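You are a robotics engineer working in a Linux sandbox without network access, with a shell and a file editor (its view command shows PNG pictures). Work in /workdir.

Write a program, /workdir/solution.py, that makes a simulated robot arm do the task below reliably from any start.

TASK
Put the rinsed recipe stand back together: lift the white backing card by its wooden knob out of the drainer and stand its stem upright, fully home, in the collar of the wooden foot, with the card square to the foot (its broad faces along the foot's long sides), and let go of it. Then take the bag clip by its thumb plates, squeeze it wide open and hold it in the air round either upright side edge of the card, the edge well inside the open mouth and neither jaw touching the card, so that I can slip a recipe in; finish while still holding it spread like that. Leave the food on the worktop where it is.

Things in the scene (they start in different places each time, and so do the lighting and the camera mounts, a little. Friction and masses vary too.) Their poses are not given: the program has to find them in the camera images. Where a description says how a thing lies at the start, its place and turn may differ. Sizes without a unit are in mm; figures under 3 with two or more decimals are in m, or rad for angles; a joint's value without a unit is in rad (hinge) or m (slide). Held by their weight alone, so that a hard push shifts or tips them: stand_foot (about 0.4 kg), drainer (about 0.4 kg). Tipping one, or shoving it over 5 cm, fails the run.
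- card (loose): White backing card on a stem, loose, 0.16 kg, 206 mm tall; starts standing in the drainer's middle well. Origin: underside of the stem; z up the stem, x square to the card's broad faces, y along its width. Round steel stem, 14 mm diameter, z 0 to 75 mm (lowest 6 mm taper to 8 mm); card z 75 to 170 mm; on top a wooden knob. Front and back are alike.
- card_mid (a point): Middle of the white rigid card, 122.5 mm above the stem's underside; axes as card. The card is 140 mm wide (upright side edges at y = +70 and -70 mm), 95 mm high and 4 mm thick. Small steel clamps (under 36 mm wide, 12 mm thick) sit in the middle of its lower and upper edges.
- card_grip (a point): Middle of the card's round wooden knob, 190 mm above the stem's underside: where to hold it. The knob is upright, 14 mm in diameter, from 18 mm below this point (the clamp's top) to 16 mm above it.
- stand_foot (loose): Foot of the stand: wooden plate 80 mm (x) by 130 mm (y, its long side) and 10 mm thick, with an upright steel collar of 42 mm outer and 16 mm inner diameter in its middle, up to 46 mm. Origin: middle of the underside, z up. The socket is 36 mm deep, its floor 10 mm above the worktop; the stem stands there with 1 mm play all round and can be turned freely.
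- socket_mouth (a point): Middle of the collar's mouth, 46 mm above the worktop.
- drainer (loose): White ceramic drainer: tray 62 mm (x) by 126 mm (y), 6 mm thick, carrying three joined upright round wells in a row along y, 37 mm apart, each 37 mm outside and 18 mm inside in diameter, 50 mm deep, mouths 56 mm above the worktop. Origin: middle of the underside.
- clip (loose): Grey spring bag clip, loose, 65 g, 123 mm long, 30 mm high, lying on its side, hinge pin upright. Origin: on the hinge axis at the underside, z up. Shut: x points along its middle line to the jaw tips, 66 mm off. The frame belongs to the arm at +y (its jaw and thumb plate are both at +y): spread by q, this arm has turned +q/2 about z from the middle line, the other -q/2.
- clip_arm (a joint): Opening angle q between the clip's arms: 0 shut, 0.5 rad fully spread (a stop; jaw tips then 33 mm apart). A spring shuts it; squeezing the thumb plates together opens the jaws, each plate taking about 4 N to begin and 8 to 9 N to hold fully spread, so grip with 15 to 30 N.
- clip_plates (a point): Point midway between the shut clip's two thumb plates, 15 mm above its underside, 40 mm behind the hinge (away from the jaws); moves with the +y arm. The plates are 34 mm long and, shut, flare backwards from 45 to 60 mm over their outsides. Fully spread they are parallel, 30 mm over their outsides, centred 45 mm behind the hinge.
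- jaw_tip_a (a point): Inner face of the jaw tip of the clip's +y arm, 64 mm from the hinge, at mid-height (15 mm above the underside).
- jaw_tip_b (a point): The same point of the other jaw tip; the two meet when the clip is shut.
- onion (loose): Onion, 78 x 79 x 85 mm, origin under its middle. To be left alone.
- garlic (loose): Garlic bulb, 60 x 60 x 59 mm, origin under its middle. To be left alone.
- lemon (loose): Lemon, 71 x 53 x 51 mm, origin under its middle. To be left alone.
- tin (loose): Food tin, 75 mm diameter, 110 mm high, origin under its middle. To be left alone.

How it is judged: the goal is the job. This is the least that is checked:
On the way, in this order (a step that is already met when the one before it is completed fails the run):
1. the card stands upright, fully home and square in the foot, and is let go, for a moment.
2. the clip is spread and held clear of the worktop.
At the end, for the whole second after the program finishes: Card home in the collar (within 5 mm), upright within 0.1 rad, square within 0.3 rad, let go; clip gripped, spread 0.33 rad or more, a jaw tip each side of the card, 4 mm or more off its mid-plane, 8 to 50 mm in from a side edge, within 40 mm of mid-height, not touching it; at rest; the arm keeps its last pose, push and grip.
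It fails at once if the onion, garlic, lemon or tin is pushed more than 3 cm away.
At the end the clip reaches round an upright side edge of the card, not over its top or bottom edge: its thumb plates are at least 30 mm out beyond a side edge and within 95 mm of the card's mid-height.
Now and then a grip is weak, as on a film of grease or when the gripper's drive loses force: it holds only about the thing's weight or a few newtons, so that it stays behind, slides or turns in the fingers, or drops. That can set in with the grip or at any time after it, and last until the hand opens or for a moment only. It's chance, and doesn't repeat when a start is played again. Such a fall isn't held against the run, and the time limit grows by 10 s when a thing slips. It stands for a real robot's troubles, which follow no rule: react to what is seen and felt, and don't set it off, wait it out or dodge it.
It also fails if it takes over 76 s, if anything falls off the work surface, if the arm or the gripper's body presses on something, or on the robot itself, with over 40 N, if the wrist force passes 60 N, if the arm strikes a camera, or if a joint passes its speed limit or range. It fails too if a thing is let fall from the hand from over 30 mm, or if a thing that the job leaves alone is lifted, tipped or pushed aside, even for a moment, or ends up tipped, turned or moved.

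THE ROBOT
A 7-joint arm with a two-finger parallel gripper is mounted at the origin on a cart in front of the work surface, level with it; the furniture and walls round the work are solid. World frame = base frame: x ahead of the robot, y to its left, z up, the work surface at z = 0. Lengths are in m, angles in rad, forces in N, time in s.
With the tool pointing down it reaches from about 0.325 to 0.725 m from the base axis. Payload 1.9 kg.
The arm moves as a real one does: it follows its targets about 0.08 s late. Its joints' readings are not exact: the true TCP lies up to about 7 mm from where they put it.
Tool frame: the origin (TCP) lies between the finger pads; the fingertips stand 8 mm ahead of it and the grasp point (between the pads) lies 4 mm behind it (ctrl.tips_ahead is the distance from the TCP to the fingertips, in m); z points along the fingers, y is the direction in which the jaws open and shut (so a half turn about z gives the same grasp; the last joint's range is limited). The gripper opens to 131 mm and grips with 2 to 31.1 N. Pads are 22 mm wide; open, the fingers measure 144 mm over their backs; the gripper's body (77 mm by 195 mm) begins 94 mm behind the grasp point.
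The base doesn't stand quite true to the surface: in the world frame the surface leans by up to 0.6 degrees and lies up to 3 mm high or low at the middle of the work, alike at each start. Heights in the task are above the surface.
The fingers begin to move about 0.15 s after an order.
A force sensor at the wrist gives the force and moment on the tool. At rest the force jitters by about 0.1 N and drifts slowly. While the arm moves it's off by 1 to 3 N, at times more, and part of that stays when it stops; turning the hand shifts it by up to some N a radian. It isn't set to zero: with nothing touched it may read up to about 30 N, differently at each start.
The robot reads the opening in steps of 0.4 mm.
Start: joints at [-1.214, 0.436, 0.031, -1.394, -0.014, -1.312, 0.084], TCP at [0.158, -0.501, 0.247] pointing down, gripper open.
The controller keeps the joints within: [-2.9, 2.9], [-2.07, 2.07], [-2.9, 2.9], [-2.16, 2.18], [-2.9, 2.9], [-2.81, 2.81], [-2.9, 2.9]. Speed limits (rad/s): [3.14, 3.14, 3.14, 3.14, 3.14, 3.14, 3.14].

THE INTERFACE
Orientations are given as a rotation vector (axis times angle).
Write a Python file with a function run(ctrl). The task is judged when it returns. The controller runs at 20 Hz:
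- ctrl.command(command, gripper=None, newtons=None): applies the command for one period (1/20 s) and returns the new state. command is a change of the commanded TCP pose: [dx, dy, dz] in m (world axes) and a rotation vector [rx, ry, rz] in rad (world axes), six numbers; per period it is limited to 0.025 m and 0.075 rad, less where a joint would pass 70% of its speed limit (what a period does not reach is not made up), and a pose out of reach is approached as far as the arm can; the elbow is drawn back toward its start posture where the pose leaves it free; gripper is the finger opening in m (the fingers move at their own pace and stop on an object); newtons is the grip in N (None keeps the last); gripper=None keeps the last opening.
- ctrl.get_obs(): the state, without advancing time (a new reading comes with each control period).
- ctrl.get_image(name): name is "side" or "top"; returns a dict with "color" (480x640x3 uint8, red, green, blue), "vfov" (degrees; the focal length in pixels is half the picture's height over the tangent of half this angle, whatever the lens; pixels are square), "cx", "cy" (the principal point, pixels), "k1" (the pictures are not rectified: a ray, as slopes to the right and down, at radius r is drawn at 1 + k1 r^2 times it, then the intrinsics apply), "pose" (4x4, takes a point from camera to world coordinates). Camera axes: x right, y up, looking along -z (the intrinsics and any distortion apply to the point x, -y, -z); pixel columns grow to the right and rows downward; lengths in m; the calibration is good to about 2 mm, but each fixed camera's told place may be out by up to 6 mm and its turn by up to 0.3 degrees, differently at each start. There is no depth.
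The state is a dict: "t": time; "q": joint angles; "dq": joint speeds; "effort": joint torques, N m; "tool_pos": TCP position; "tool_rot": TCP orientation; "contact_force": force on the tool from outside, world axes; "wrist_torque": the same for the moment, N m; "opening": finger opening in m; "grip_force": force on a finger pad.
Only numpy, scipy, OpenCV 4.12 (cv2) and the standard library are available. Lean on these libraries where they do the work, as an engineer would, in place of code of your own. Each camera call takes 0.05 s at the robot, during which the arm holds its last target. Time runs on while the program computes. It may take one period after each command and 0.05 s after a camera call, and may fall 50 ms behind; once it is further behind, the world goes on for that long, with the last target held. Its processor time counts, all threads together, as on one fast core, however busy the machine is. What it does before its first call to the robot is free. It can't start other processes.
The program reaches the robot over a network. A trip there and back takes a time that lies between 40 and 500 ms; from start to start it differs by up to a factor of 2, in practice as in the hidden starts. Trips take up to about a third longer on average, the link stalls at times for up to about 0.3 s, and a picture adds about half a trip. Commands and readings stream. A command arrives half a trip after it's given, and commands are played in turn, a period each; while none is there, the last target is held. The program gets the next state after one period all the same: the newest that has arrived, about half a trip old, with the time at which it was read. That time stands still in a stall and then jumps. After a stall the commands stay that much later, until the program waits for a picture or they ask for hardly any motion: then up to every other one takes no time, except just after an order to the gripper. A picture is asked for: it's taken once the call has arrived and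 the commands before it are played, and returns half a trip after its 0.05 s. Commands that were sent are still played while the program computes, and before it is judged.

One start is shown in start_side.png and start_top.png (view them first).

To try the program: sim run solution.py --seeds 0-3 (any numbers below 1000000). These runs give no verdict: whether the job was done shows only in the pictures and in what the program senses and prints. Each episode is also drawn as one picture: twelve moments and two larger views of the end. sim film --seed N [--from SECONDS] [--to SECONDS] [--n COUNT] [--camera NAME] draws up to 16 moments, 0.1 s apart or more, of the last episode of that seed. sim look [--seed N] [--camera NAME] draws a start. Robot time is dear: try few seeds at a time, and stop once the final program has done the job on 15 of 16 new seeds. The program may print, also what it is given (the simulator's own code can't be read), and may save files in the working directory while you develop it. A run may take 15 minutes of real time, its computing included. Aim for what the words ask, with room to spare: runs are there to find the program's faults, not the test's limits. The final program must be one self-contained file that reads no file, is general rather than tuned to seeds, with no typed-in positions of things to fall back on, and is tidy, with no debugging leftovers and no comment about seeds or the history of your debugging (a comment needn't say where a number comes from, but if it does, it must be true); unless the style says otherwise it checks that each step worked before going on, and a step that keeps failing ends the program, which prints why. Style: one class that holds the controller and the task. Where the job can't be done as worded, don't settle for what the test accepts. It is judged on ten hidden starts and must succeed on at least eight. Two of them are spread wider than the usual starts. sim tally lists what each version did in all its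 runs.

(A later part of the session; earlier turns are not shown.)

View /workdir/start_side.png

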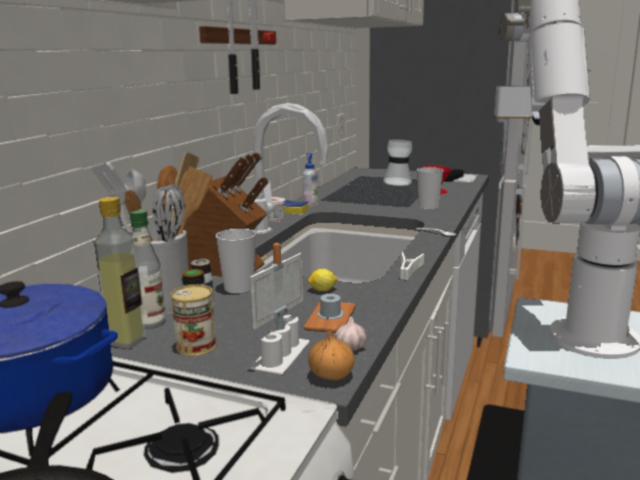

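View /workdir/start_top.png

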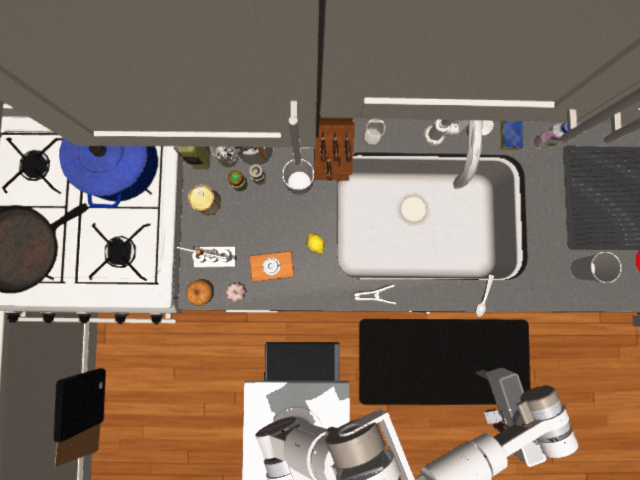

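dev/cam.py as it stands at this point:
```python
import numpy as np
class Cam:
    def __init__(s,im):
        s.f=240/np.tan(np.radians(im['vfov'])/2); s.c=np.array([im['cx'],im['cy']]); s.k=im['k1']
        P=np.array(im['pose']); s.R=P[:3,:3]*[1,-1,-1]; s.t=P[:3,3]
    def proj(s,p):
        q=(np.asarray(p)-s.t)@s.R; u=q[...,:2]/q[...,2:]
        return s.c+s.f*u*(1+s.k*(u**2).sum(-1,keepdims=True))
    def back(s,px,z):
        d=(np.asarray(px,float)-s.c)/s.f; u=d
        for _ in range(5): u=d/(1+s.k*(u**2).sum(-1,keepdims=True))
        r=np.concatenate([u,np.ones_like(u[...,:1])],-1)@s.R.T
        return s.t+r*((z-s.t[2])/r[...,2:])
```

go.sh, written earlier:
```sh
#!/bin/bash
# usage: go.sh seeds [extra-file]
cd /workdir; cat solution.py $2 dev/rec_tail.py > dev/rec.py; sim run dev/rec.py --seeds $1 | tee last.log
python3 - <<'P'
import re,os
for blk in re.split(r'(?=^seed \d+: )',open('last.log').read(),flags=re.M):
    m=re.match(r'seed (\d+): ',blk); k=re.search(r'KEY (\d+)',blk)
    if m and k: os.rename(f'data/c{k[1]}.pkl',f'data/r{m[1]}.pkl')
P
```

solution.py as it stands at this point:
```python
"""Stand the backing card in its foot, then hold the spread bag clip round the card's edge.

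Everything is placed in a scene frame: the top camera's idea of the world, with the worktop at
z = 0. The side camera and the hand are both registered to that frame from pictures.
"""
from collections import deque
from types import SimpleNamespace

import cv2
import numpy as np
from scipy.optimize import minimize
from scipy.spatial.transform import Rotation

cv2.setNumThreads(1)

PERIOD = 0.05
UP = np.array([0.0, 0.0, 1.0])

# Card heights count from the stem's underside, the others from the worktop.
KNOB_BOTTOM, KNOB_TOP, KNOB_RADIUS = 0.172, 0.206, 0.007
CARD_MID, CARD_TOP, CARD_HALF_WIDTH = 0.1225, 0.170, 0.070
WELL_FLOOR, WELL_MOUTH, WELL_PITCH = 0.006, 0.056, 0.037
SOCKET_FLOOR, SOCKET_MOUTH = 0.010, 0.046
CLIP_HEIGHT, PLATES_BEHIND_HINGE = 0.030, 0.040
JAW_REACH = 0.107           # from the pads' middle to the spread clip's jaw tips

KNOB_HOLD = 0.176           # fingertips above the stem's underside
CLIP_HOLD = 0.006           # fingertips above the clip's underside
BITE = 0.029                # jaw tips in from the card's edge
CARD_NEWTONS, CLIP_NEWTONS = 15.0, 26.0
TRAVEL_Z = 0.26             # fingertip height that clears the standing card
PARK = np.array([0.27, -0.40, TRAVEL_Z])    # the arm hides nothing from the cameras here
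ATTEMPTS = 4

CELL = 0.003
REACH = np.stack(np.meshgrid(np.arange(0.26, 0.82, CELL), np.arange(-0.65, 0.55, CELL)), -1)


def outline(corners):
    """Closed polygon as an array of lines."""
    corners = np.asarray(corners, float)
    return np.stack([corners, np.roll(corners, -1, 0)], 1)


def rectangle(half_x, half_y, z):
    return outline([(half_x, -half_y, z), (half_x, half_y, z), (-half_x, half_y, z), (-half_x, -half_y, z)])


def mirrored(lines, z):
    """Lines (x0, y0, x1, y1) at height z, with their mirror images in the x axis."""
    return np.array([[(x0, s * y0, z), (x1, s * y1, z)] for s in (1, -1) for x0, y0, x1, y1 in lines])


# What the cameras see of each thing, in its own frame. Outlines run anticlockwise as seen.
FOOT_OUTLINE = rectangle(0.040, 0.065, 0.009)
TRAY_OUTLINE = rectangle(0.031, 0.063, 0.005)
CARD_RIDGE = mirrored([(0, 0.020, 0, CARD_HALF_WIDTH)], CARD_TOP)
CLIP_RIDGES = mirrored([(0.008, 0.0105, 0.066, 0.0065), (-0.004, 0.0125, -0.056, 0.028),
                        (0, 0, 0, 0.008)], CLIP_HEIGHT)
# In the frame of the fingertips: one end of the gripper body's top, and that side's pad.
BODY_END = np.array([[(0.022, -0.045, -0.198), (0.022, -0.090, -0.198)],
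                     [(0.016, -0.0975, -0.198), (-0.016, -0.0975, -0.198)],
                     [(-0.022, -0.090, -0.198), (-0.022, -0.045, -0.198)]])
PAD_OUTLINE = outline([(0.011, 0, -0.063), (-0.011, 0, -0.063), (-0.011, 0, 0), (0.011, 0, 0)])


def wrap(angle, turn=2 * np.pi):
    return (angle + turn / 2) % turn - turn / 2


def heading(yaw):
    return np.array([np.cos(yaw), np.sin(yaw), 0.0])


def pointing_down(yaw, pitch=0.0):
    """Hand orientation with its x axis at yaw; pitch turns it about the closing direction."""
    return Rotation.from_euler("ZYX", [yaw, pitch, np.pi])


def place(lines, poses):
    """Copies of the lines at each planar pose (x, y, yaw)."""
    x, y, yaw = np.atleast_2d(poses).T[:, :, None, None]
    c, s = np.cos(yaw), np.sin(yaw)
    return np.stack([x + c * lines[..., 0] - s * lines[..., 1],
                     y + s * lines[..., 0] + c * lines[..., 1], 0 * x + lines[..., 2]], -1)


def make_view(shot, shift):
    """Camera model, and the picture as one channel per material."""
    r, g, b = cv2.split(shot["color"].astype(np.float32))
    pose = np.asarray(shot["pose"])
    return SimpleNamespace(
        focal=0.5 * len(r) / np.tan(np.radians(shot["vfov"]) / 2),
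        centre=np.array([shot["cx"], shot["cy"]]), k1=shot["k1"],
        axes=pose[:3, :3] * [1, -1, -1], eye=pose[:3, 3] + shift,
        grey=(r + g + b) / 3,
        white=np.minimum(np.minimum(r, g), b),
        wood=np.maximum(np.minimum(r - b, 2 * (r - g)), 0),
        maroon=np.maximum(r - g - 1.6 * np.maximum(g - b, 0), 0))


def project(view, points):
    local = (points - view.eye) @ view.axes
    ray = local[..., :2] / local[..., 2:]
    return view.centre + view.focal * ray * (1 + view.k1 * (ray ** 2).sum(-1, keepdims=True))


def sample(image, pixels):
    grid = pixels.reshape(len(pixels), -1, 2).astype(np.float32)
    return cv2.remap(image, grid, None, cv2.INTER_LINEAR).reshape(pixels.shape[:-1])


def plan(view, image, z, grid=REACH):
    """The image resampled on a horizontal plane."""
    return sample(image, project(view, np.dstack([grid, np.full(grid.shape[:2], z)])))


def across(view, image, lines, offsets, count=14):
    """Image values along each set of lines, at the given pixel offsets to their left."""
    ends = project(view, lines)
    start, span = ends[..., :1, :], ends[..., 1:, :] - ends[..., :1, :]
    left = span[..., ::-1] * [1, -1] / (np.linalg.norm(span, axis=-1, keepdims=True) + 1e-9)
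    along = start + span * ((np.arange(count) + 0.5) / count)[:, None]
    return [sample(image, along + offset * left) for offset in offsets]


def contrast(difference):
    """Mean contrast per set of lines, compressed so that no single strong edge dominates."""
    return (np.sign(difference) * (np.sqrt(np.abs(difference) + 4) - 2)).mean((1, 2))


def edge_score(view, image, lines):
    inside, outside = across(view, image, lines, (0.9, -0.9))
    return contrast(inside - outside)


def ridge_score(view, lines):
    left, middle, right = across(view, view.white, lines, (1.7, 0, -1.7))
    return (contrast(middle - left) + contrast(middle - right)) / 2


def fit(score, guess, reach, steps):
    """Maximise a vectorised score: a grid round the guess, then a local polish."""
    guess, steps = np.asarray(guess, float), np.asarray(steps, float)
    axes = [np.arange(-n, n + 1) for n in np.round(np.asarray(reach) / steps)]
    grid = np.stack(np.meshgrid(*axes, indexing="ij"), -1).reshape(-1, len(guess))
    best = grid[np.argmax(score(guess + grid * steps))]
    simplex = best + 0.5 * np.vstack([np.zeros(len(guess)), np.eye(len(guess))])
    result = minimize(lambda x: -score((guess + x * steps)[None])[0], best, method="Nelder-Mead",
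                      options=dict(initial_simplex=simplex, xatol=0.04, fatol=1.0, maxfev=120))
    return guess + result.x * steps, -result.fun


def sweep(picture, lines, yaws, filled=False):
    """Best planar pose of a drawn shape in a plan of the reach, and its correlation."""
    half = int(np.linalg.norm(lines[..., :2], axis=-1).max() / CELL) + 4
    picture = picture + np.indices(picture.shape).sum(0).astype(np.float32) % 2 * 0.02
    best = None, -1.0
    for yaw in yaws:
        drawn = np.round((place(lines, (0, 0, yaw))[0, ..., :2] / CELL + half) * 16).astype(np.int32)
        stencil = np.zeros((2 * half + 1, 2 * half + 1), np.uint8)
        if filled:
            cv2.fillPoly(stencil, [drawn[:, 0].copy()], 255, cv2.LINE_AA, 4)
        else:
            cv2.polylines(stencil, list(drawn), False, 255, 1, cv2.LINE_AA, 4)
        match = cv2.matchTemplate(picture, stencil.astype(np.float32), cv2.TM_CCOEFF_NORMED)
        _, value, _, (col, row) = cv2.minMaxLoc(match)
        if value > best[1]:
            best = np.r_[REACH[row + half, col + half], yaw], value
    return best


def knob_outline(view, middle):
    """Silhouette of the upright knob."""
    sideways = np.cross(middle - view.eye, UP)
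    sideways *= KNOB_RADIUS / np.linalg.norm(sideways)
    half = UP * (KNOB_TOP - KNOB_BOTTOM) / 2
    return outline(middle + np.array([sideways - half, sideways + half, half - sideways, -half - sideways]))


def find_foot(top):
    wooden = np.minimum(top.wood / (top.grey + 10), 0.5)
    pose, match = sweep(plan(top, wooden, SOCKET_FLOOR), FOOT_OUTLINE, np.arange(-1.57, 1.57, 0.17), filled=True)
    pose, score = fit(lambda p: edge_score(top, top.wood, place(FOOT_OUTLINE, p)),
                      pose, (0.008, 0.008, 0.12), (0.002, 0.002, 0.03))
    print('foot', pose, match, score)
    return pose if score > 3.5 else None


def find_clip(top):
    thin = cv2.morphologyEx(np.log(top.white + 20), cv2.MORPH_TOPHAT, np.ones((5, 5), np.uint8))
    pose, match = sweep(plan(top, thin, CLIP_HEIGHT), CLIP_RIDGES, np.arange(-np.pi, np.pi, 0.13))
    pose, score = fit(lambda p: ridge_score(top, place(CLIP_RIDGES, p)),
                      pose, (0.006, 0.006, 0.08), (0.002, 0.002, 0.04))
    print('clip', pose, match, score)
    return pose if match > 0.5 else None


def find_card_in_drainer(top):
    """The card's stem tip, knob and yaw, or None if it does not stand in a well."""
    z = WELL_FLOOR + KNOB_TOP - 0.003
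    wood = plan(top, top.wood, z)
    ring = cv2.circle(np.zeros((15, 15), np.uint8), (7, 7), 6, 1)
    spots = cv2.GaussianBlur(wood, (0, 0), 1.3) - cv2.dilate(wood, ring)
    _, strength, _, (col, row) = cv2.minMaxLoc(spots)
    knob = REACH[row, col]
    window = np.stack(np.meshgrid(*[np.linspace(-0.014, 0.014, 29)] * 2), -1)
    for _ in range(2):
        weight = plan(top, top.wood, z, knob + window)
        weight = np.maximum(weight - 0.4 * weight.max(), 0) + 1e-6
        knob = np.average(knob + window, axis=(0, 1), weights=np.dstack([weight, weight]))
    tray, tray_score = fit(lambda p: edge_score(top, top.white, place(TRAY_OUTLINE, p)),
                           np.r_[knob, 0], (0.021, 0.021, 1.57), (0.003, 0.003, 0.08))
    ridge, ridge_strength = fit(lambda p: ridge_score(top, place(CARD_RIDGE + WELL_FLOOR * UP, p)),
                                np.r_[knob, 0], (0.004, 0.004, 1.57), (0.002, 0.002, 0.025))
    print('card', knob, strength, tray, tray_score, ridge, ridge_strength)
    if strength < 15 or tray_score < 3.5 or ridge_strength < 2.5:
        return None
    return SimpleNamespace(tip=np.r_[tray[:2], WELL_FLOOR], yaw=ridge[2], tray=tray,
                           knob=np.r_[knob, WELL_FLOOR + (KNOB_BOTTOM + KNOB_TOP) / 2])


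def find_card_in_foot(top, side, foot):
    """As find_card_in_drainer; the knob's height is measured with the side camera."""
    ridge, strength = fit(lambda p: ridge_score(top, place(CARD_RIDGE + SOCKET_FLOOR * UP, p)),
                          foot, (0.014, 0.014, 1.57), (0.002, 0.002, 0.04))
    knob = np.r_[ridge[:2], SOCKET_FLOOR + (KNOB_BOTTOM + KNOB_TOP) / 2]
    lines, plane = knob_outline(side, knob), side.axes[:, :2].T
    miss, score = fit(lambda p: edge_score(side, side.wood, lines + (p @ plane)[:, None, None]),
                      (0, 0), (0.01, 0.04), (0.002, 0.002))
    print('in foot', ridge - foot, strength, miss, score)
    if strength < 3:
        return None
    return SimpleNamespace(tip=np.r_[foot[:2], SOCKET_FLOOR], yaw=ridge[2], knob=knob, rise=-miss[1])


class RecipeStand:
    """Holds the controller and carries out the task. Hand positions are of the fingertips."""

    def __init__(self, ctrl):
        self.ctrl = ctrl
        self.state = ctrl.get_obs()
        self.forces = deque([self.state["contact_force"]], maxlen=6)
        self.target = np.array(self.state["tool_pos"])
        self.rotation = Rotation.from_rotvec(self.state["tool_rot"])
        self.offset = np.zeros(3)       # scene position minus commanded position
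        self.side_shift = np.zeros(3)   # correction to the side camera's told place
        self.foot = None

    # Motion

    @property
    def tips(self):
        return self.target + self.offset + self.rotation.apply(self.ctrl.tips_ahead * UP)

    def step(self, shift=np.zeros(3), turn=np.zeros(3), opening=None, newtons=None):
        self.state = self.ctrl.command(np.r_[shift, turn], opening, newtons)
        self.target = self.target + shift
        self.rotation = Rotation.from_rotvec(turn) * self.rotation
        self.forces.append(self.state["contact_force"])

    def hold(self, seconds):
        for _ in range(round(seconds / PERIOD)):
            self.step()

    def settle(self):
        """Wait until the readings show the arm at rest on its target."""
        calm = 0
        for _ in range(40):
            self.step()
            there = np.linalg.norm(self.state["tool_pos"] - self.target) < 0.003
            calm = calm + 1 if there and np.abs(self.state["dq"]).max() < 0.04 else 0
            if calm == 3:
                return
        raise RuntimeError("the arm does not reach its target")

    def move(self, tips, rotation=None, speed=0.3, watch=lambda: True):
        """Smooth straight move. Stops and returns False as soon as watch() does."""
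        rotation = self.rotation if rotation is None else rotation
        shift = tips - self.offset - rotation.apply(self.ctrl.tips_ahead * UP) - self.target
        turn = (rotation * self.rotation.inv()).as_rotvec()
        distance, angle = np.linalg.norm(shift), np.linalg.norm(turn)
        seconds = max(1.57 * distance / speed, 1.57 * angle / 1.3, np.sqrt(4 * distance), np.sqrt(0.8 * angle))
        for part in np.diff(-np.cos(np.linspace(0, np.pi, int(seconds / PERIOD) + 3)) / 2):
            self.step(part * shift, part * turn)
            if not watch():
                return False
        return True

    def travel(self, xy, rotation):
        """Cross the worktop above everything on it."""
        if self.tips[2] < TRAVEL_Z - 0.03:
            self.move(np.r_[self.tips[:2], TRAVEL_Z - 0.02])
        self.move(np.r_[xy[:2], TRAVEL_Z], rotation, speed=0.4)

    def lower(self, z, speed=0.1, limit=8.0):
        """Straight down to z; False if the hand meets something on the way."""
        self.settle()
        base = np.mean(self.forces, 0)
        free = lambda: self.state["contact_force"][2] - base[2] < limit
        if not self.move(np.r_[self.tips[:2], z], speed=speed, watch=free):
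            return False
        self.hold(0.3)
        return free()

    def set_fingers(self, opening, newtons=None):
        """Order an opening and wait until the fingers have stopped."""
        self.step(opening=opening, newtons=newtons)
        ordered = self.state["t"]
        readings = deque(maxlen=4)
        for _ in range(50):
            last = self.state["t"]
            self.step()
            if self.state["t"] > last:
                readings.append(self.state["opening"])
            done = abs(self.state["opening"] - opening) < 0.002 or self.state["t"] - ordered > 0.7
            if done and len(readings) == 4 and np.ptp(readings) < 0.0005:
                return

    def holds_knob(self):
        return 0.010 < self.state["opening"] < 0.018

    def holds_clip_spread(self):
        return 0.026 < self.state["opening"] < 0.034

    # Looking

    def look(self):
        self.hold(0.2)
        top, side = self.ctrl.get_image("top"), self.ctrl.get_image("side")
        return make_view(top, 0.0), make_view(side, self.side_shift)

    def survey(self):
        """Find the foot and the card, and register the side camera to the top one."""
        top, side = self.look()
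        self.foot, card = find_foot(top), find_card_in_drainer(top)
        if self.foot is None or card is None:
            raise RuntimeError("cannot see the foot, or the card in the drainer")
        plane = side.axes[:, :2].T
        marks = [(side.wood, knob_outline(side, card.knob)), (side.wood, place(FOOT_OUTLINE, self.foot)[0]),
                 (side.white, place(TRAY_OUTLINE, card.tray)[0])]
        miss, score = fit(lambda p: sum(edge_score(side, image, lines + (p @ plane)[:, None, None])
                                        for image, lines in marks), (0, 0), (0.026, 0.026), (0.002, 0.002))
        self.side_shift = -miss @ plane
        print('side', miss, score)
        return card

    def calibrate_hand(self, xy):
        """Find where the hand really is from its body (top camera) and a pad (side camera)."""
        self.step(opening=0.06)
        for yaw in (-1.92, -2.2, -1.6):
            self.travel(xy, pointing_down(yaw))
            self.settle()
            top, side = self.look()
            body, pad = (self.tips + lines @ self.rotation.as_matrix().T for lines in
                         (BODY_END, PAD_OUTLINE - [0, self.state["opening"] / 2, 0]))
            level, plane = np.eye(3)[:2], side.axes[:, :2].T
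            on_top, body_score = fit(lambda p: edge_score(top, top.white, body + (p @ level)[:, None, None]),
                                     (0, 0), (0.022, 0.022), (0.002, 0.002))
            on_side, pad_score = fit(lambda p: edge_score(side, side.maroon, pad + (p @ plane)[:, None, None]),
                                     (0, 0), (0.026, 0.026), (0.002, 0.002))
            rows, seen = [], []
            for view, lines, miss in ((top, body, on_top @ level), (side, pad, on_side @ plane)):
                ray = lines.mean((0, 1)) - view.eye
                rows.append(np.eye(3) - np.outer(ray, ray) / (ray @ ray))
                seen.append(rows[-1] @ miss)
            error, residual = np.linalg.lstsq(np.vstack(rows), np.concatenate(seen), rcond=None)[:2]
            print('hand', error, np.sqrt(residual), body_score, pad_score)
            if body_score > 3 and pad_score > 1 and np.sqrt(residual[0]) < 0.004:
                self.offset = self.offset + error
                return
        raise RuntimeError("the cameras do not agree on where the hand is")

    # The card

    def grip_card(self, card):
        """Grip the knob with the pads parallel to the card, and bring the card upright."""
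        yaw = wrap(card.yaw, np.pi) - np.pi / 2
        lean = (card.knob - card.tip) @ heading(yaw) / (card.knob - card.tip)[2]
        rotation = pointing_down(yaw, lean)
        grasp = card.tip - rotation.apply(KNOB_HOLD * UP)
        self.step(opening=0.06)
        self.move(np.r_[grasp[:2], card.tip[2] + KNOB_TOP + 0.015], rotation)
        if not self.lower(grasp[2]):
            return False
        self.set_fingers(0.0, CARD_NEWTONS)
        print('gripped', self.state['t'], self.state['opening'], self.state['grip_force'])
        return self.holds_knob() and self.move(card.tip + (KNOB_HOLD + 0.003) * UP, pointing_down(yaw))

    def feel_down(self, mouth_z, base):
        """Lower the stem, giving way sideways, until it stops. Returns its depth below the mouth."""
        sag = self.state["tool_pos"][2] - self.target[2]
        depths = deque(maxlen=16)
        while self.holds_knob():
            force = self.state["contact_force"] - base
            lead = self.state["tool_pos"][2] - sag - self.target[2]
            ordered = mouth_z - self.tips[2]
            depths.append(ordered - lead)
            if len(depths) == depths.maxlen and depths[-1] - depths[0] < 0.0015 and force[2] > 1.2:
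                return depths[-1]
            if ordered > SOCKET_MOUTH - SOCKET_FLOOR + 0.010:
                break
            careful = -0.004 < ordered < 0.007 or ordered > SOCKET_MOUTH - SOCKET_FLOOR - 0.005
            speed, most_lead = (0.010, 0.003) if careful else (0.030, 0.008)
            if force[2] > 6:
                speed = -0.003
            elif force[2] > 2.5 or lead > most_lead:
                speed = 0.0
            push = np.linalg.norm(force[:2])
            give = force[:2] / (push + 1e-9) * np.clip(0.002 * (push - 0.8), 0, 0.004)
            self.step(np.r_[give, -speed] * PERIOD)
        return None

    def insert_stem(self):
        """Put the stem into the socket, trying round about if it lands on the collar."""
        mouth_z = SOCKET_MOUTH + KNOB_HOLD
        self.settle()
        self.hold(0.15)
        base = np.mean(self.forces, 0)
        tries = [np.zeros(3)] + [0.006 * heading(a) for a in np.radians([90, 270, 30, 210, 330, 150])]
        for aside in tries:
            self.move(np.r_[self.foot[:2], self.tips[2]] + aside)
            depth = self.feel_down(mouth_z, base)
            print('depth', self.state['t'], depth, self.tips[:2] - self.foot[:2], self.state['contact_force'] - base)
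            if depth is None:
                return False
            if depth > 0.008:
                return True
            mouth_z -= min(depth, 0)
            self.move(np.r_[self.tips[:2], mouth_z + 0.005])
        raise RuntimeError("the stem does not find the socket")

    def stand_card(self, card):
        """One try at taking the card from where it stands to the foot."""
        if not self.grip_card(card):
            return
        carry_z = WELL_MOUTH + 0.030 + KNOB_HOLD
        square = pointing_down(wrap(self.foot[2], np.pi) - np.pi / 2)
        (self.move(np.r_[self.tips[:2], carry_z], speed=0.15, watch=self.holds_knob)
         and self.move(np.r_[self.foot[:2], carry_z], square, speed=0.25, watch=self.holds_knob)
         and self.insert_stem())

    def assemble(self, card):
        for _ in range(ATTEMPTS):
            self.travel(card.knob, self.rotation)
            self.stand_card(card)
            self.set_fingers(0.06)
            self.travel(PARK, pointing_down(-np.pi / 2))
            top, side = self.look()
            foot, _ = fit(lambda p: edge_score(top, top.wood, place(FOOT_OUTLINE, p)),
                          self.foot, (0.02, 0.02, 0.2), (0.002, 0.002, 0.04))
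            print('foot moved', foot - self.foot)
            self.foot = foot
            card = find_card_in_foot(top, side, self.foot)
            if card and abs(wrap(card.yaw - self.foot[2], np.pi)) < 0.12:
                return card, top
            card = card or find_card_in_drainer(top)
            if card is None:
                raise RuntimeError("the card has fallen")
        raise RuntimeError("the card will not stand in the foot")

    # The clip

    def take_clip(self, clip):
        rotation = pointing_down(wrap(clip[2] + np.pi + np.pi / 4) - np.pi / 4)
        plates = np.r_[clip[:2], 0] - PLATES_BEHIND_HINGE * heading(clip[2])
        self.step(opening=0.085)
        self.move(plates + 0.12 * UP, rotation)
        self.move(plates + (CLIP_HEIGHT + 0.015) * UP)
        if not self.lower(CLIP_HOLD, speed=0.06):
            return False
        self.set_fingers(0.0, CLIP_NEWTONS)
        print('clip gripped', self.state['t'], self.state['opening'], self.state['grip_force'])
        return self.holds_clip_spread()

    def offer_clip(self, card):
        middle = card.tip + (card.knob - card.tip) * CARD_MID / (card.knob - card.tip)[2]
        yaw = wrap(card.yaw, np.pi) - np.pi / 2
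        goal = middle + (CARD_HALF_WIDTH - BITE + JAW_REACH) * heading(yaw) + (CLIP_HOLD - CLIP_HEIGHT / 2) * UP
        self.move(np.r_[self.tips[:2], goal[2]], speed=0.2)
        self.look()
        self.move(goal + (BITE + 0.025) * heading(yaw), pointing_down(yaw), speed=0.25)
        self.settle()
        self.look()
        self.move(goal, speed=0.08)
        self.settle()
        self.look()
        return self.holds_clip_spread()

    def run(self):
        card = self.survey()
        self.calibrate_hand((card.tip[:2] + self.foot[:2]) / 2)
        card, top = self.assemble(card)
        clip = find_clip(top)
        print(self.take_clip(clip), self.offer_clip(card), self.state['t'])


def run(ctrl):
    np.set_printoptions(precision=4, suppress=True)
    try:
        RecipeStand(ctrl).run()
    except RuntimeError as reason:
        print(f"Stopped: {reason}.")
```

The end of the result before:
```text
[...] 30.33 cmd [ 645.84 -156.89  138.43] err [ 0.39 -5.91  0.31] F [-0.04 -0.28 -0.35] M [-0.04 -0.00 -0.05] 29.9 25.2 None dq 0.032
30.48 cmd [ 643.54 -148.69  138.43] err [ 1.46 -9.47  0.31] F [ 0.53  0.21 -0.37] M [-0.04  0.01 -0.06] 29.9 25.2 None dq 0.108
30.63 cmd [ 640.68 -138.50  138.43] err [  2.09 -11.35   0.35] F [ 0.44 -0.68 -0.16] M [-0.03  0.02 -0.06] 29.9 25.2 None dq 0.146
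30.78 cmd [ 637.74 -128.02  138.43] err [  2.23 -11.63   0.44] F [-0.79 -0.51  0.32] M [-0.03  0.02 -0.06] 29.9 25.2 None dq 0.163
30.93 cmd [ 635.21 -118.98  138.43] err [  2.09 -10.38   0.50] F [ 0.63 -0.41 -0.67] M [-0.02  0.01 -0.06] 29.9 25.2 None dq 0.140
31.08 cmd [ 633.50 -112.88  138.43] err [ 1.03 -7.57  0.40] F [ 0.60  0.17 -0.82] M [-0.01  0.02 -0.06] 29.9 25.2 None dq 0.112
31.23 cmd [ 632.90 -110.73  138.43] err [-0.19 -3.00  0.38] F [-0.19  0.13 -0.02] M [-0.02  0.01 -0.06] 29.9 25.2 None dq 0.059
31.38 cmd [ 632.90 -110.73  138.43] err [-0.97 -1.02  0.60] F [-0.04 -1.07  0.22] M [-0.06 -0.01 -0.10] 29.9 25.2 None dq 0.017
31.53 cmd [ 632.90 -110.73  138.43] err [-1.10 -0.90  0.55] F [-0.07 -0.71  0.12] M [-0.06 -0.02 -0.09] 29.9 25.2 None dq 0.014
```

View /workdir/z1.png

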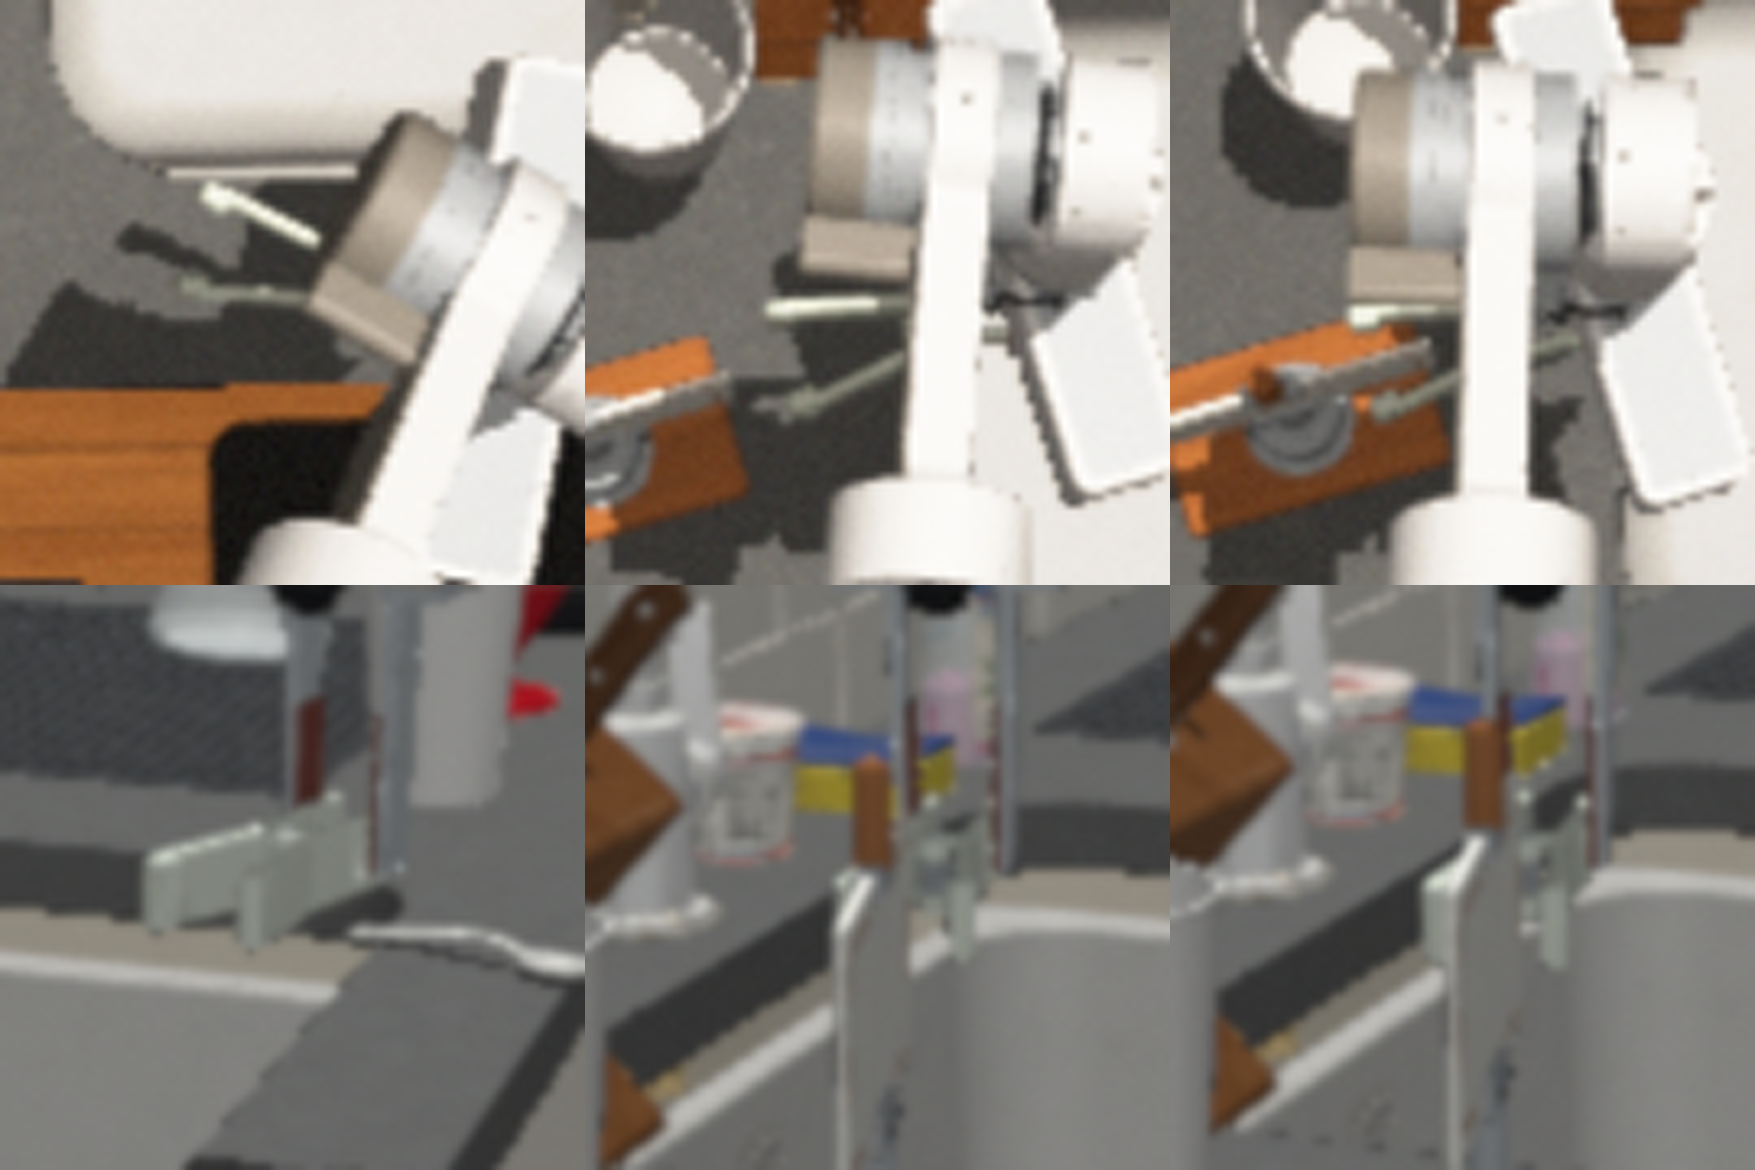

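```bash
cd /workdir; python3 - <<'E'
import sys,pickle,cv2; sys.path.insert(0,'dev')
from cam import *
log,pics=pickle.load(open('data/r1.pkl','rb'))
t,s=Cam(pics[0][1]),Cam(pics[1][1])
def crop(sh,c,P,w,h,sc):
    u0=np.round(c.proj(np.array(P))).astype(int)-[w//2,h//2]
    im=cv2.resize(sh['color'][u0[1]:u0[1]+h,u0[0]:u0[0]+w,::-1],None,fx=sc,fy=sc,interpolation=cv2.INTER_CUBIC); return im,lambda p:tuple(((c.proj(np.array(p))-u0+.5)*sc).astype(int))
a,fa=crop(pics[0][1],t,(.76,-.08,.2),70,100,8); b,fb=crop(pics[1][1],s,(.76,-.08,.2),100,100,8); c,fc=crop(pics[-1][1],s,(.76,-.08,.2),100,100,8)
for x in np.arange(.68,.83,.02):
    for z in np.arange(.14,.31,.02): cv2.circle(b,fb((x,-.08,z)),4 if abs(x-.7)<1e-3 or abs(z-.2)<1e-3 else 2,(0,255,0),-1)
    for y in np.arange(-.16,0.01,.02): cv2.circle(a,fa((x,y,.2)),4 if abs(x-.7)<1e-3 or abs(y+.1)<1e-3 else 2,(0,255,0),-1)
cv2.imwrite('z1.png',np.hstack([a,b,c]))
E
```

View /workdir/z1.png

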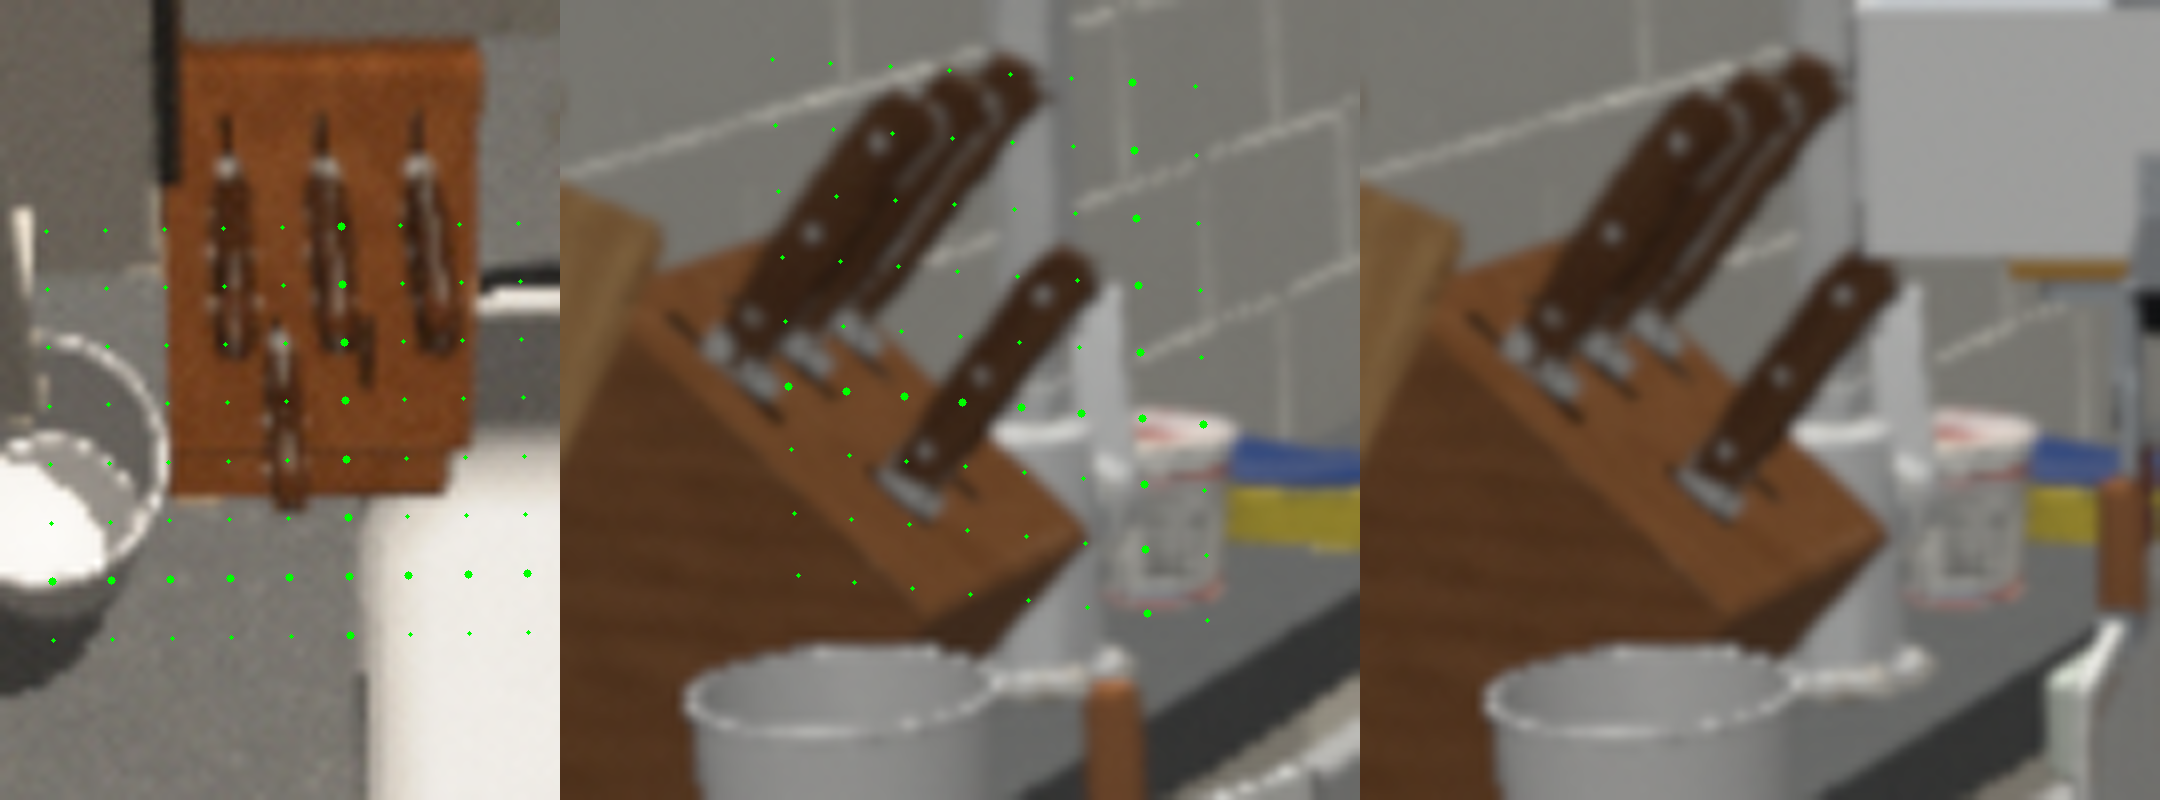

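```bash
cd /workdir; python3 - <<'E'
s=open('solution.py').read()
def rep(a,b,n=1):
    global s
    assert s.count(a)>=1,a
    s=s.replace(a,b)
rep('''def pointing_down(yaw, pitch=0.0):
    """Hand orientation with its x axis at yaw; pitch turns it about the closing direction."""
    return Rotation.from_euler("ZYX", [yaw, pitch, np.pi])
''','''def orientation(angles):
    """Hand orientation: pointing down, turned by (yaw, pitch about the closing direction, roll)."""
    return Rotation.from_euler("ZYX", np.add(angles, (0, 0, np.pi)))


def nearest(yaw, wanted, turn=np.pi):
    """The equivalent of yaw that lies nearest to the wanted one."""
    return wanted + wrap(yaw - wanted, turn)


def bearing(point):
    return np.arctan2(point[1], point[0])
''')
rep('''        self.rotation = Rotation.from_rotvec(self.state["tool_rot"])
''','''        self.angles = wrap(Rotation.from_rotvec(self.state["tool_rot"]).as_euler("ZYX") - (0, 0, np.pi))
''')
a=s.index("    @property\n    def tips"); b=s.index("    def lower(")
s=s[:a]+'''    @property
    def tips(self):
        return self.target + self.offset + orientation(self.angles).apply(self.ctrl.tips_ahead * UP)

    def step(self, shift=np.zeros(3), turn=np.zeros(3), opening=None, newtons=None):
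        rotation = orientation(self.angles + turn) * orientation(self.angles).inv()
        self.state = self.ctrl.command(np.r_[shift, rotation.as_rotvec()], opening, newtons)
        self.target, self.angles = self.target + shift, self.angles + turn
        self.forces.append(self.state["contact_force"])

    def hold(self, seconds):
        for _ in range(round(seconds / PERIOD)):
            self.step()

    def settle(self):
        """Wait until the readings show the hand at rest on its target."""
        errors = deque(maxlen=3)
        for _ in range(50):
            self.step()
            errors.append(self.state["tool_pos"] - self.target)
            if len(errors) == 3 and np.linalg.norm(errors[-1]) < 0.003 and np.ptp(errors, axis=0).max() < 0.0004:
                return
        raise RuntimeError("the arm does not reach its target")

    def move(self, tips, angles=None, speed=0.3, watch=lambda: True):
        """Smooth straight move. Stops and returns False as soon as watch() does."""
        angles = self.angles if angles is None else np.asarray(angles)
        shift = tips - self.offset - orientation(angles).apply(self.ctrl.tips_ahead * UP) - self.target
        turn = angles - self.angles
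        distance, angle = np.linalg.norm(shift), np.linalg.norm(turn)
        seconds = max(1.57 * distance / speed, 1.57 * angle / 1.35, np.sqrt(4 * distance), np.sqrt(0.8 * angle))
        for part in np.diff(-np.cos(np.linspace(0, np.pi, int(seconds / PERIOD) + 3)) / 2):
            self.step(part * shift, part * turn)
            if not watch():
                return False
        return True

    def travel(self, xy, yaw):
        """Cross the worktop above everything on it."""
        if self.tips[2] < TRAVEL_Z - 0.03:
            self.move(np.r_[self.tips[:2], TRAVEL_Z - 0.02])
        self.move(np.r_[xy[:2], TRAVEL_Z], (yaw, 0, 0), speed=0.4)

'''+s[b:]
rep("self.travel(xy, pointing_down(yaw))","self.travel(xy, yaw)")
rep("self.rotation.as_matrix().T","orientation(self.angles).as_matrix().T")
rep('''        yaw = wrap(card.yaw, np.pi) - np.pi / 2
        lean = (card.knob - card.tip) @ heading(yaw) / (card.knob - card.tip)[2]
        rotation = pointing_down(yaw, lean)
        grasp = card.tip - rotation.apply(KNOB_HOLD * UP)
        self.step(opening=0.06)
        self.move(np.r_[grasp[:2], card.tip[2] + KNOB_TOP + 0.015], rotation)
''','''        yaw = nearest(card.yaw + np.pi / 2, bearing(card.tip) - 0.85)
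        lean = (card.knob - card.tip) @ heading(yaw) / (card.knob - card.tip)[2]
        grasp = card.tip - orientation((yaw, lean, 0)).apply(KNOB_HOLD * UP)
        self.step(opening=0.06)
        self.move(np.r_[grasp[:2], TRAVEL_Z - 0.015], (yaw, lean, 0), speed=0.4)
''')
rep("(KNOB_HOLD + 0.003) * UP, pointing_down(yaw))","(KNOB_HOLD + 0.003) * UP, (yaw, 0, 0))")
rep("square = pointing_down(wrap(self.foot[2], np.pi) - np.pi / 2)","square = nearest(self.foot[2] + np.pi / 2, self.angles[0]), 0, 0")
rep("            self.travel(card.knob, self.rotation)\n","")
rep("self.travel(PARK, pointing_down(-np.pi / 2))","self.travel(PARK, np.clip(self.angles[0], -np.pi / 2, 0))")
a=s.index("    def take_clip"); b=s.index("    def run(self)")
s=s[:a]+'''    def take_clip(self, clip):
        plates = np.r_[clip[:2], 0] - PLATES_BEHIND_HINGE * heading(clip[2])
        yaw = nearest(clip[2], bearing(plates) - 0.6)
        self.step(opening=0.085)
        self.move(plates + 0.12 * UP, (yaw, 0, 0))
        self.move(plates + (CLIP_HEIGHT + 0.015) * UP)
        if not self.lower(CLIP_HOLD, speed=0.06):
            return False
        self.set_fingers(0.0, CLIP_NEWTONS)
        print('clip gripped', self.state['t'], self.state['opening'], self.state['grip_force'])
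        return self.holds_clip_spread()

    def offer_clip(self, card, clip):
        middle = card.tip + (card.knob - card.tip) * CARD_MID / (card.knob - card.tip)[2]
        along = nearest(card.yaw + np.pi / 2, bearing(middle - self.tips))
        reach = CARD_HALF_WIDTH - BITE + JAW_REACH
        hand_x = (middle - reach * heading(along))[0]
        far_side = hand_x > HAND_X_LIMIT + 0.025 and middle[0] < hand_x
        along += np.pi * far_side
        centre = middle - reach * heading(along)
        yaw = nearest(self.angles[0] + along - clip[2], 0, 2 * np.pi)
        angles = yaw, 0, -np.sign(yaw) * np.clip((centre[0] - HAND_X_LIMIT) / 0.1, 0, 0.25)
        goal = centre + orientation(angles).apply((CLIP_HEIGHT / 2 - CLIP_HOLD) * UP)
        ready = goal - (BITE + 0.025) * heading(along)
        print('offer', centre, angles, far_side)
        z = TRAVEL_Z if far_side else goal[2]
        self.move(np.r_[self.tips[:2], z], speed=0.2)
        self.move(np.r_[ready[:2], z], angles, speed=0.25)
        self.move(ready)
        self.settle()
        self.look()
        self.move(goal, speed=0.08)
        self.settle()
        self.look()
        return self.holds_clip_spread()

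'''+s[b:]
rep("self.offer_clip(card)","self.offer_clip(card, clip)")
rep("ATTEMPTS = 4","HAND_X_LIMIT = 0.59         # beyond this the gripper's body nears the furniture along the wall\nATTEMPTS = 4")
open('solution.py','w').write(s)
E
python3 -c "
from solution import *
for y in (-1.57,1.57): print(orientation((y,0,-np.sign(y)*.25)).apply([0,0,-1]))
print(orientation((0,.1,0)).apply([0,0,-1]))"; dev/go.sh 0-7
```

```text
[-2.47403881e-01 -1.97014381e-04  9.68912422e-01]
[-2.47403881e-01  1.97014381e-04  9.68912422e-01]
[9.98334166e-02 1.22464680e-16 9.95004165e-01]
seed 0: ran (36.35 s, 0.23 s of it while the program computed)
  peaks (forces smoothed over 0.04 s; joint_speed as a share of its limit): {'wrist_N': 6.39, 'joint_speed': 0.46}
  printed:
    foot [ 0.5324  0.2503 -0.2939] 0.7032060027122498 8.353680610656738
    card [0.576  0.0545] 62.28135681152344 [0.5742 0.0551 0.105 ] 6.664643287658691 [0.5754 0.0562 0.479 ] 6.939821243286133
    side [0.0036 0.0084] 12.04269027709961
    hand [ 0.0043  0.0024 -0.004 ] [0.0002] 8.713391304016113 2.2937941551208496
    gripped 8.1583 0.013396 14.943544699240192
    depth 13.9 -1.1800523298077792e-05 [-0.      0.0001] [-0.7813  0.4786  8.9303]
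    depth 18.85 0.03419117407155958 [0.001  0.0057] [ 0.2272 -0.5002  8.3443]
    foot moved [-0.0019  0.0005 -0.0008]
    in foot [ 0.0059 -0.0081 -0.0037] 7.325160980224609 [-0.0031 -0.001 ] 4.023568630218506
    clip [ 0.4074 -0.2245  1.6512] 0.8090546131134033 6.589280605316162
    clip gripped 28.8417 0.030337999999999997 24.9738838445046
    offer [0.4908 0.104  0.1325] (np.float64(-1.8691080151384196), 0, np.float64(0.0)) False
    True True 34.6333
    KEY 755352
seed 1: ran (35.93 s, 0.23 s of it while the program computed)
  peaks (forces smoothed over 0.04 s; joint_speed as a share of its limit): {'wrist_N': 6.25, 'joint_speed': 0.42}
  printed:
    foot [0.5904 0.0397 0.2667] 0.8176407814025879 8.454071998596191
    card [0.5589 0.2215] 69.9481201171875 [ 0.5575  0.223  -0.0975] 7.5033416748046875 [ 0.5594  0.2225 -0.2687] 6.012794494628906
    side [ 0.0014 -0.0049] 10.816417694091797
    hand [-0.0036  0.0084 -0.007 ] [0.0003] 9.689709663391113 2.425095796585083
    gripped 7.9917 0.013396 14.90527868107165
    depth 15.4917 0.036647118617172014 [ 0. -0.] [-0.2195 -0.5318  7.9533]
    foot moved [0. 0. 0.]
    in foot [0.0009 0.0038 0.0082] 8.546304702758789 [-0.0009  0.0024] 4.283390522003174
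    clip [ 0.4167 -0.232   1.3371] 0.6228554844856262 6.850631237030029
    clip gripped 24.2167 0.029944 25.20282357931137
    offer [0.5508 0.1846 0.1325] (np.float64(1.845717640067451), 0, np.float64(-0.0)) True
    True True 34.2167
    KEY 493131
seed 2: ran (33.53 s, 0.24 s of it while the program computed)
  peaks (forces smoothed over 0.04 s; joint_speed as a share of its limit): {'wrist_N': 12.77, 'joint_speed': 0.42}
  printed:
    foot [ 0.6012  0.2516 -0.2423] 0.8231707215309143 8.617545127868652
    card [0.5903 0.0818] 68.20156860351562 [ 0.5889  0.0826 -0.1986] 7.9680867195129395 [ 0.5899  0.0805 -0.2781] 6.223134994506836
    side [-0.0019  0.005 ] 14.366827011108398
    hand [ 0.0042  0.0034 -0.0036] [0.0009] 10.204936027526855 2.6014420986175537
    gripped 8.25 0.01379 9.650296681154487
    depth 15.3083 0.02299194978029659 [-0.      0.0002] [-0.4417  0.5336 13.8177]
    foot moved [ 0.0001 -0.0002  0.0004]
    in foot [-0.0007 -0.0047 -0.0051] 7.270247936248779 [-0.0019 -0.0001] 4.742973327636719
    clip [ 0.4376 -0.244   1.9895] 0.6494701504707336 6.899443626403809
    clip gripped 25.2333 0.02955 25.66992849111557
    offer [0.5647 0.1049 0.1325] (np.float64(-1.8177458043049635), 0, np.float64(0.0)) False
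    True True 31.4917
    KEY 012863
seed 3: ran (35.77 s, 0.19 s of it while the program computed)
  peaks (forces smoothed over 0.04 s; joint_speed as a share of its limit): {'wrist_N': 6.92, 'joint_speed': 0.43}
  printed:
    foot [ 0.5341 -0.0262  0.0503] 0.7953106760978699 7.996967792510986
    card [0.5642 0.1941] 61.81621551513672 [ 0.5625  0.1935 -0.2157] 8.026448249816895 [ 0.5657  0.1988 -0.2766] 5.116909027099609
    side [-0.0017 -0.0049] 11.31027603149414
    hand [ 0.0003 -0.0017 -0.0033] [0.0003] 8.652097702026367 2.1701221466064453
    gripped 7.7 0.013396 14.90301329526119
    depth 13.05 -0.00411265845384301 [-0. -0.] [-0.4338 -0.1614  8.6546]
    depth 14.85 -0.0013455561987889275 [-0.     0.006] [-0.7396 -0.2032  7.9327]
    depth 16.9 0.00017926646304913807 [ 0.0001 -0.006 ] [-0.3734 -0.0901  7.7198]
    depth 20.95 0.036749284458739456 [0.0053 0.0024] [ 0.0072 -0.4692  8.7901]
    foot moved [0. 0. 0.]
    in foot [ 0.0031 -0.0071 -0.0046] 7.922457695007324 [ 0.0011 -0.0025] 3.661405563354492
    clip [ 0.4215 -0.1611  1.5819] 0.719918966293335 6.563299179077148
    clip gripped 29.575 0.029944 24.96905855659861
    offer [ 0.5429 -0.1786  0.1325] (np.float64(-1.525163913911047), 0, np.float64(0.0)) False
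    True True 34.075
    KEY 219062
seed 4: ran (33.21 s, 0.25 s of it while the program computed)
  peaks (forces smoothed over 0.04 s; joint_speed as a share of its limit): {'wrist_N': 6.3, 'joint_speed': 0.43}
  printed:
    foot [ 0.5665  0.2431 -0.2558] 0.8175880908966064 8.953887939453125
    card [ 0.565  -0.0231] 82.02728271484375 [ 0.5635 -0.0227 -0.2202] 7.06215763092041 [ 0.5654 -0.0236 -0.2816] 4.749135494232178
    side [-0.0056  0.0025] 12.821157455444336
    hand [-0.005   0.003  -0.0059] [0.0006] 8.60515308380127 1.8510854244232178
    gripped 8.1917 0.013396 14.908168265137647
    depth 16.15 0.03559631805465413 [ 0.0006 -0.0002] [-0.3027 -0.188   8.5777]
    foot moved [ 0.0001  0.0002 -0.0023]
    in foot [ 0.008   0.0043 -0.0001] 6.537859916687012 [ 0.0013 -0.001 ] 3.6287782192230225
    clip [ 0.4299 -0.1419  1.9874] 0.6707029342651367 6.028120517730713
    clip gripped 26.2667 0.029944 25.351490378379822
    offer [0.534  0.103  0.1325] (np.float64(-1.8289779910639692), 0, np.float64(0.0)) False
    True True 31.4417
    KEY 653967
seed 5: ran (31.27 s, 0.23 s of it while the program computed)
  peaks (forces smoothed over 0.04 s; joint_speed as a share of its limit): {'wrist_N': 8.19, 'joint_speed': 0.43}
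  printed:
    foot [ 0.5688 -0.0127 -0.1265] 0.7840957045555115 8.764269828796387
    card [0.5463 0.2837] 74.58308410644531 [ 0.5447  0.2843 -0.2203] 6.670798301696777 [ 0.5465  0.2844 -0.2896] 4.748039245605469
    side [ 0.0011 -0.0023] 11.787372589111328
    hand [-0.0004  0.0019 -0.0055] [0.0009] 8.928313255310059 2.162972927093506
    gripped 8.0333 0.013396 14.91720832658757
    depth 16.4917 0.036966168833772184 [ 0.0002 -0.0003] [-0.0271 -0.3772  9.831 ]
    foot moved [0. 0. 0.]
    in foot [ 0.0053 -0.004   0.0062] 8.540658950805664 [-0.0008 -0.0006] 3.6246578693389893
    clip [ 0.4271 -0.2091  1.5038] 0.6845024824142456 6.107083320617676
    clip gripped 25.1083 0.029944 25.061995029573154
    offer [ 0.5545 -0.1622  0.1325] (np.float64(-1.6911310916459303), 0, np.float64(0.0)) False
    True True 29.5333
    KEY 331128
seed 6: ran (34.06 s, 0.29 s of it while the program computed)
  peaks (forces smoothed over 0.04 s; joint_speed as a share of its limit): {'wrist_N': 7.79, 'joint_speed': 0.42}
  printed:
    foot [ 0.5837  0.2536 -0.0713] 0.8446574807167053 8.40294075012207
    card [0.5851 0.0073] 64.4506607055664 [ 0.584   0.0068 -0.0553] 6.333613872528076 [ 0.583   0.003  -0.5433] 5.1935133934021
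    side [-0.     -0.0012] 12.045636177062988
    hand [-0.0008  0.0016 -0.0027] [0.0002] 8.44642448425293 2.5549354553222656
    gripped 8.4083 0.013396 14.988186353288029
    depth 17.2083 0.03574801855092369 [0.0014 0.    ] [-0.3406  0.1144  9.6958]
    foot moved [-0.0006 -0.0001 -0.0005]
    in foot [ 0.0005  0.0008 -0.0018] 5.890874862670898 [-0.0012 -0.0021] 3.98945689201355
    clip [ 0.4309 -0.1697  1.322 ] 0.7539772391319275 6.239611625671387
    clip gripped 26.9833 0.02955 25.759566128253937
    offer [0.5725 0.1064 0.1325] (np.float64(-1.6443182260890885), 0, np.float64(0.0)) False
    True True 32.3417
    KEY 118516
seed 7: ran (31.13 s, 0.26 s of it while the program computed)
  peaks (forces smoothed over 0.04 s; joint_speed as a share of its limit): {'wrist_N': 6.61, 'joint_speed': 0.42}
  printed:
    foot [ 0.5727  0.0599 -0.1661] 0.8215653300285339 8.11022663116455
    card [0.5933 0.2789] 68.0810546875 [0.5922 0.2799 0.1362] 7.0015482902526855 [ 0.5927  0.2727 -0.1206] 5.971753120422363
    side [-0.0012 -0.0014] 11.466976165771484
    hand [-0.0001  0.0031 -0.0049] [0.0011] 9.519514083862305 1.9930496215820312
    gripped 8.1333 0.013396 14.937680576167622
    depth 16.0917 0.036650783343933874 [-0.0003 -0.0003] [-0.9761 -0.6447  8.2574]
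    foot moved [0. 0. 0.]
    in foot [-0.0005 -0.0013 -0.0042] 7.9703569412231445 [-0.0011 -0.0009] 2.8769192695617676
    clip [ 0.43   -0.2308  2.0187] 0.7014190554618835 6.46790885925293
    clip gripped 24.875 0.029155999999999998 25.97375124692917
    offer [ 0.5473 -0.0868  0.1325] (np.float64(-1.7410474312703559), 0, np.float64(0.0)) False
    True True 29.4583
    KEY 785000
seed 0 drawn, picture: /workdir/pics/film_22_0.png
seed 1 drawn, picture: /workdir/pics/film_22_1.png
seed 2 drawn, picture: /workdir/pics/film_22_2.png
seed 3 drawn, picture: /workdir/pics/film_22_3.png
seed 4 drawn, picture: /workdir/pics/film_22_4.png
seed 5 drawn, picture: /workdir/pics/film_22_5.png
seed 6 drawn, picture: /workdir/pics/film_22_6.png
seed 7 drawn, picture: /workdir/pics/film_22_7.png
8 run
```

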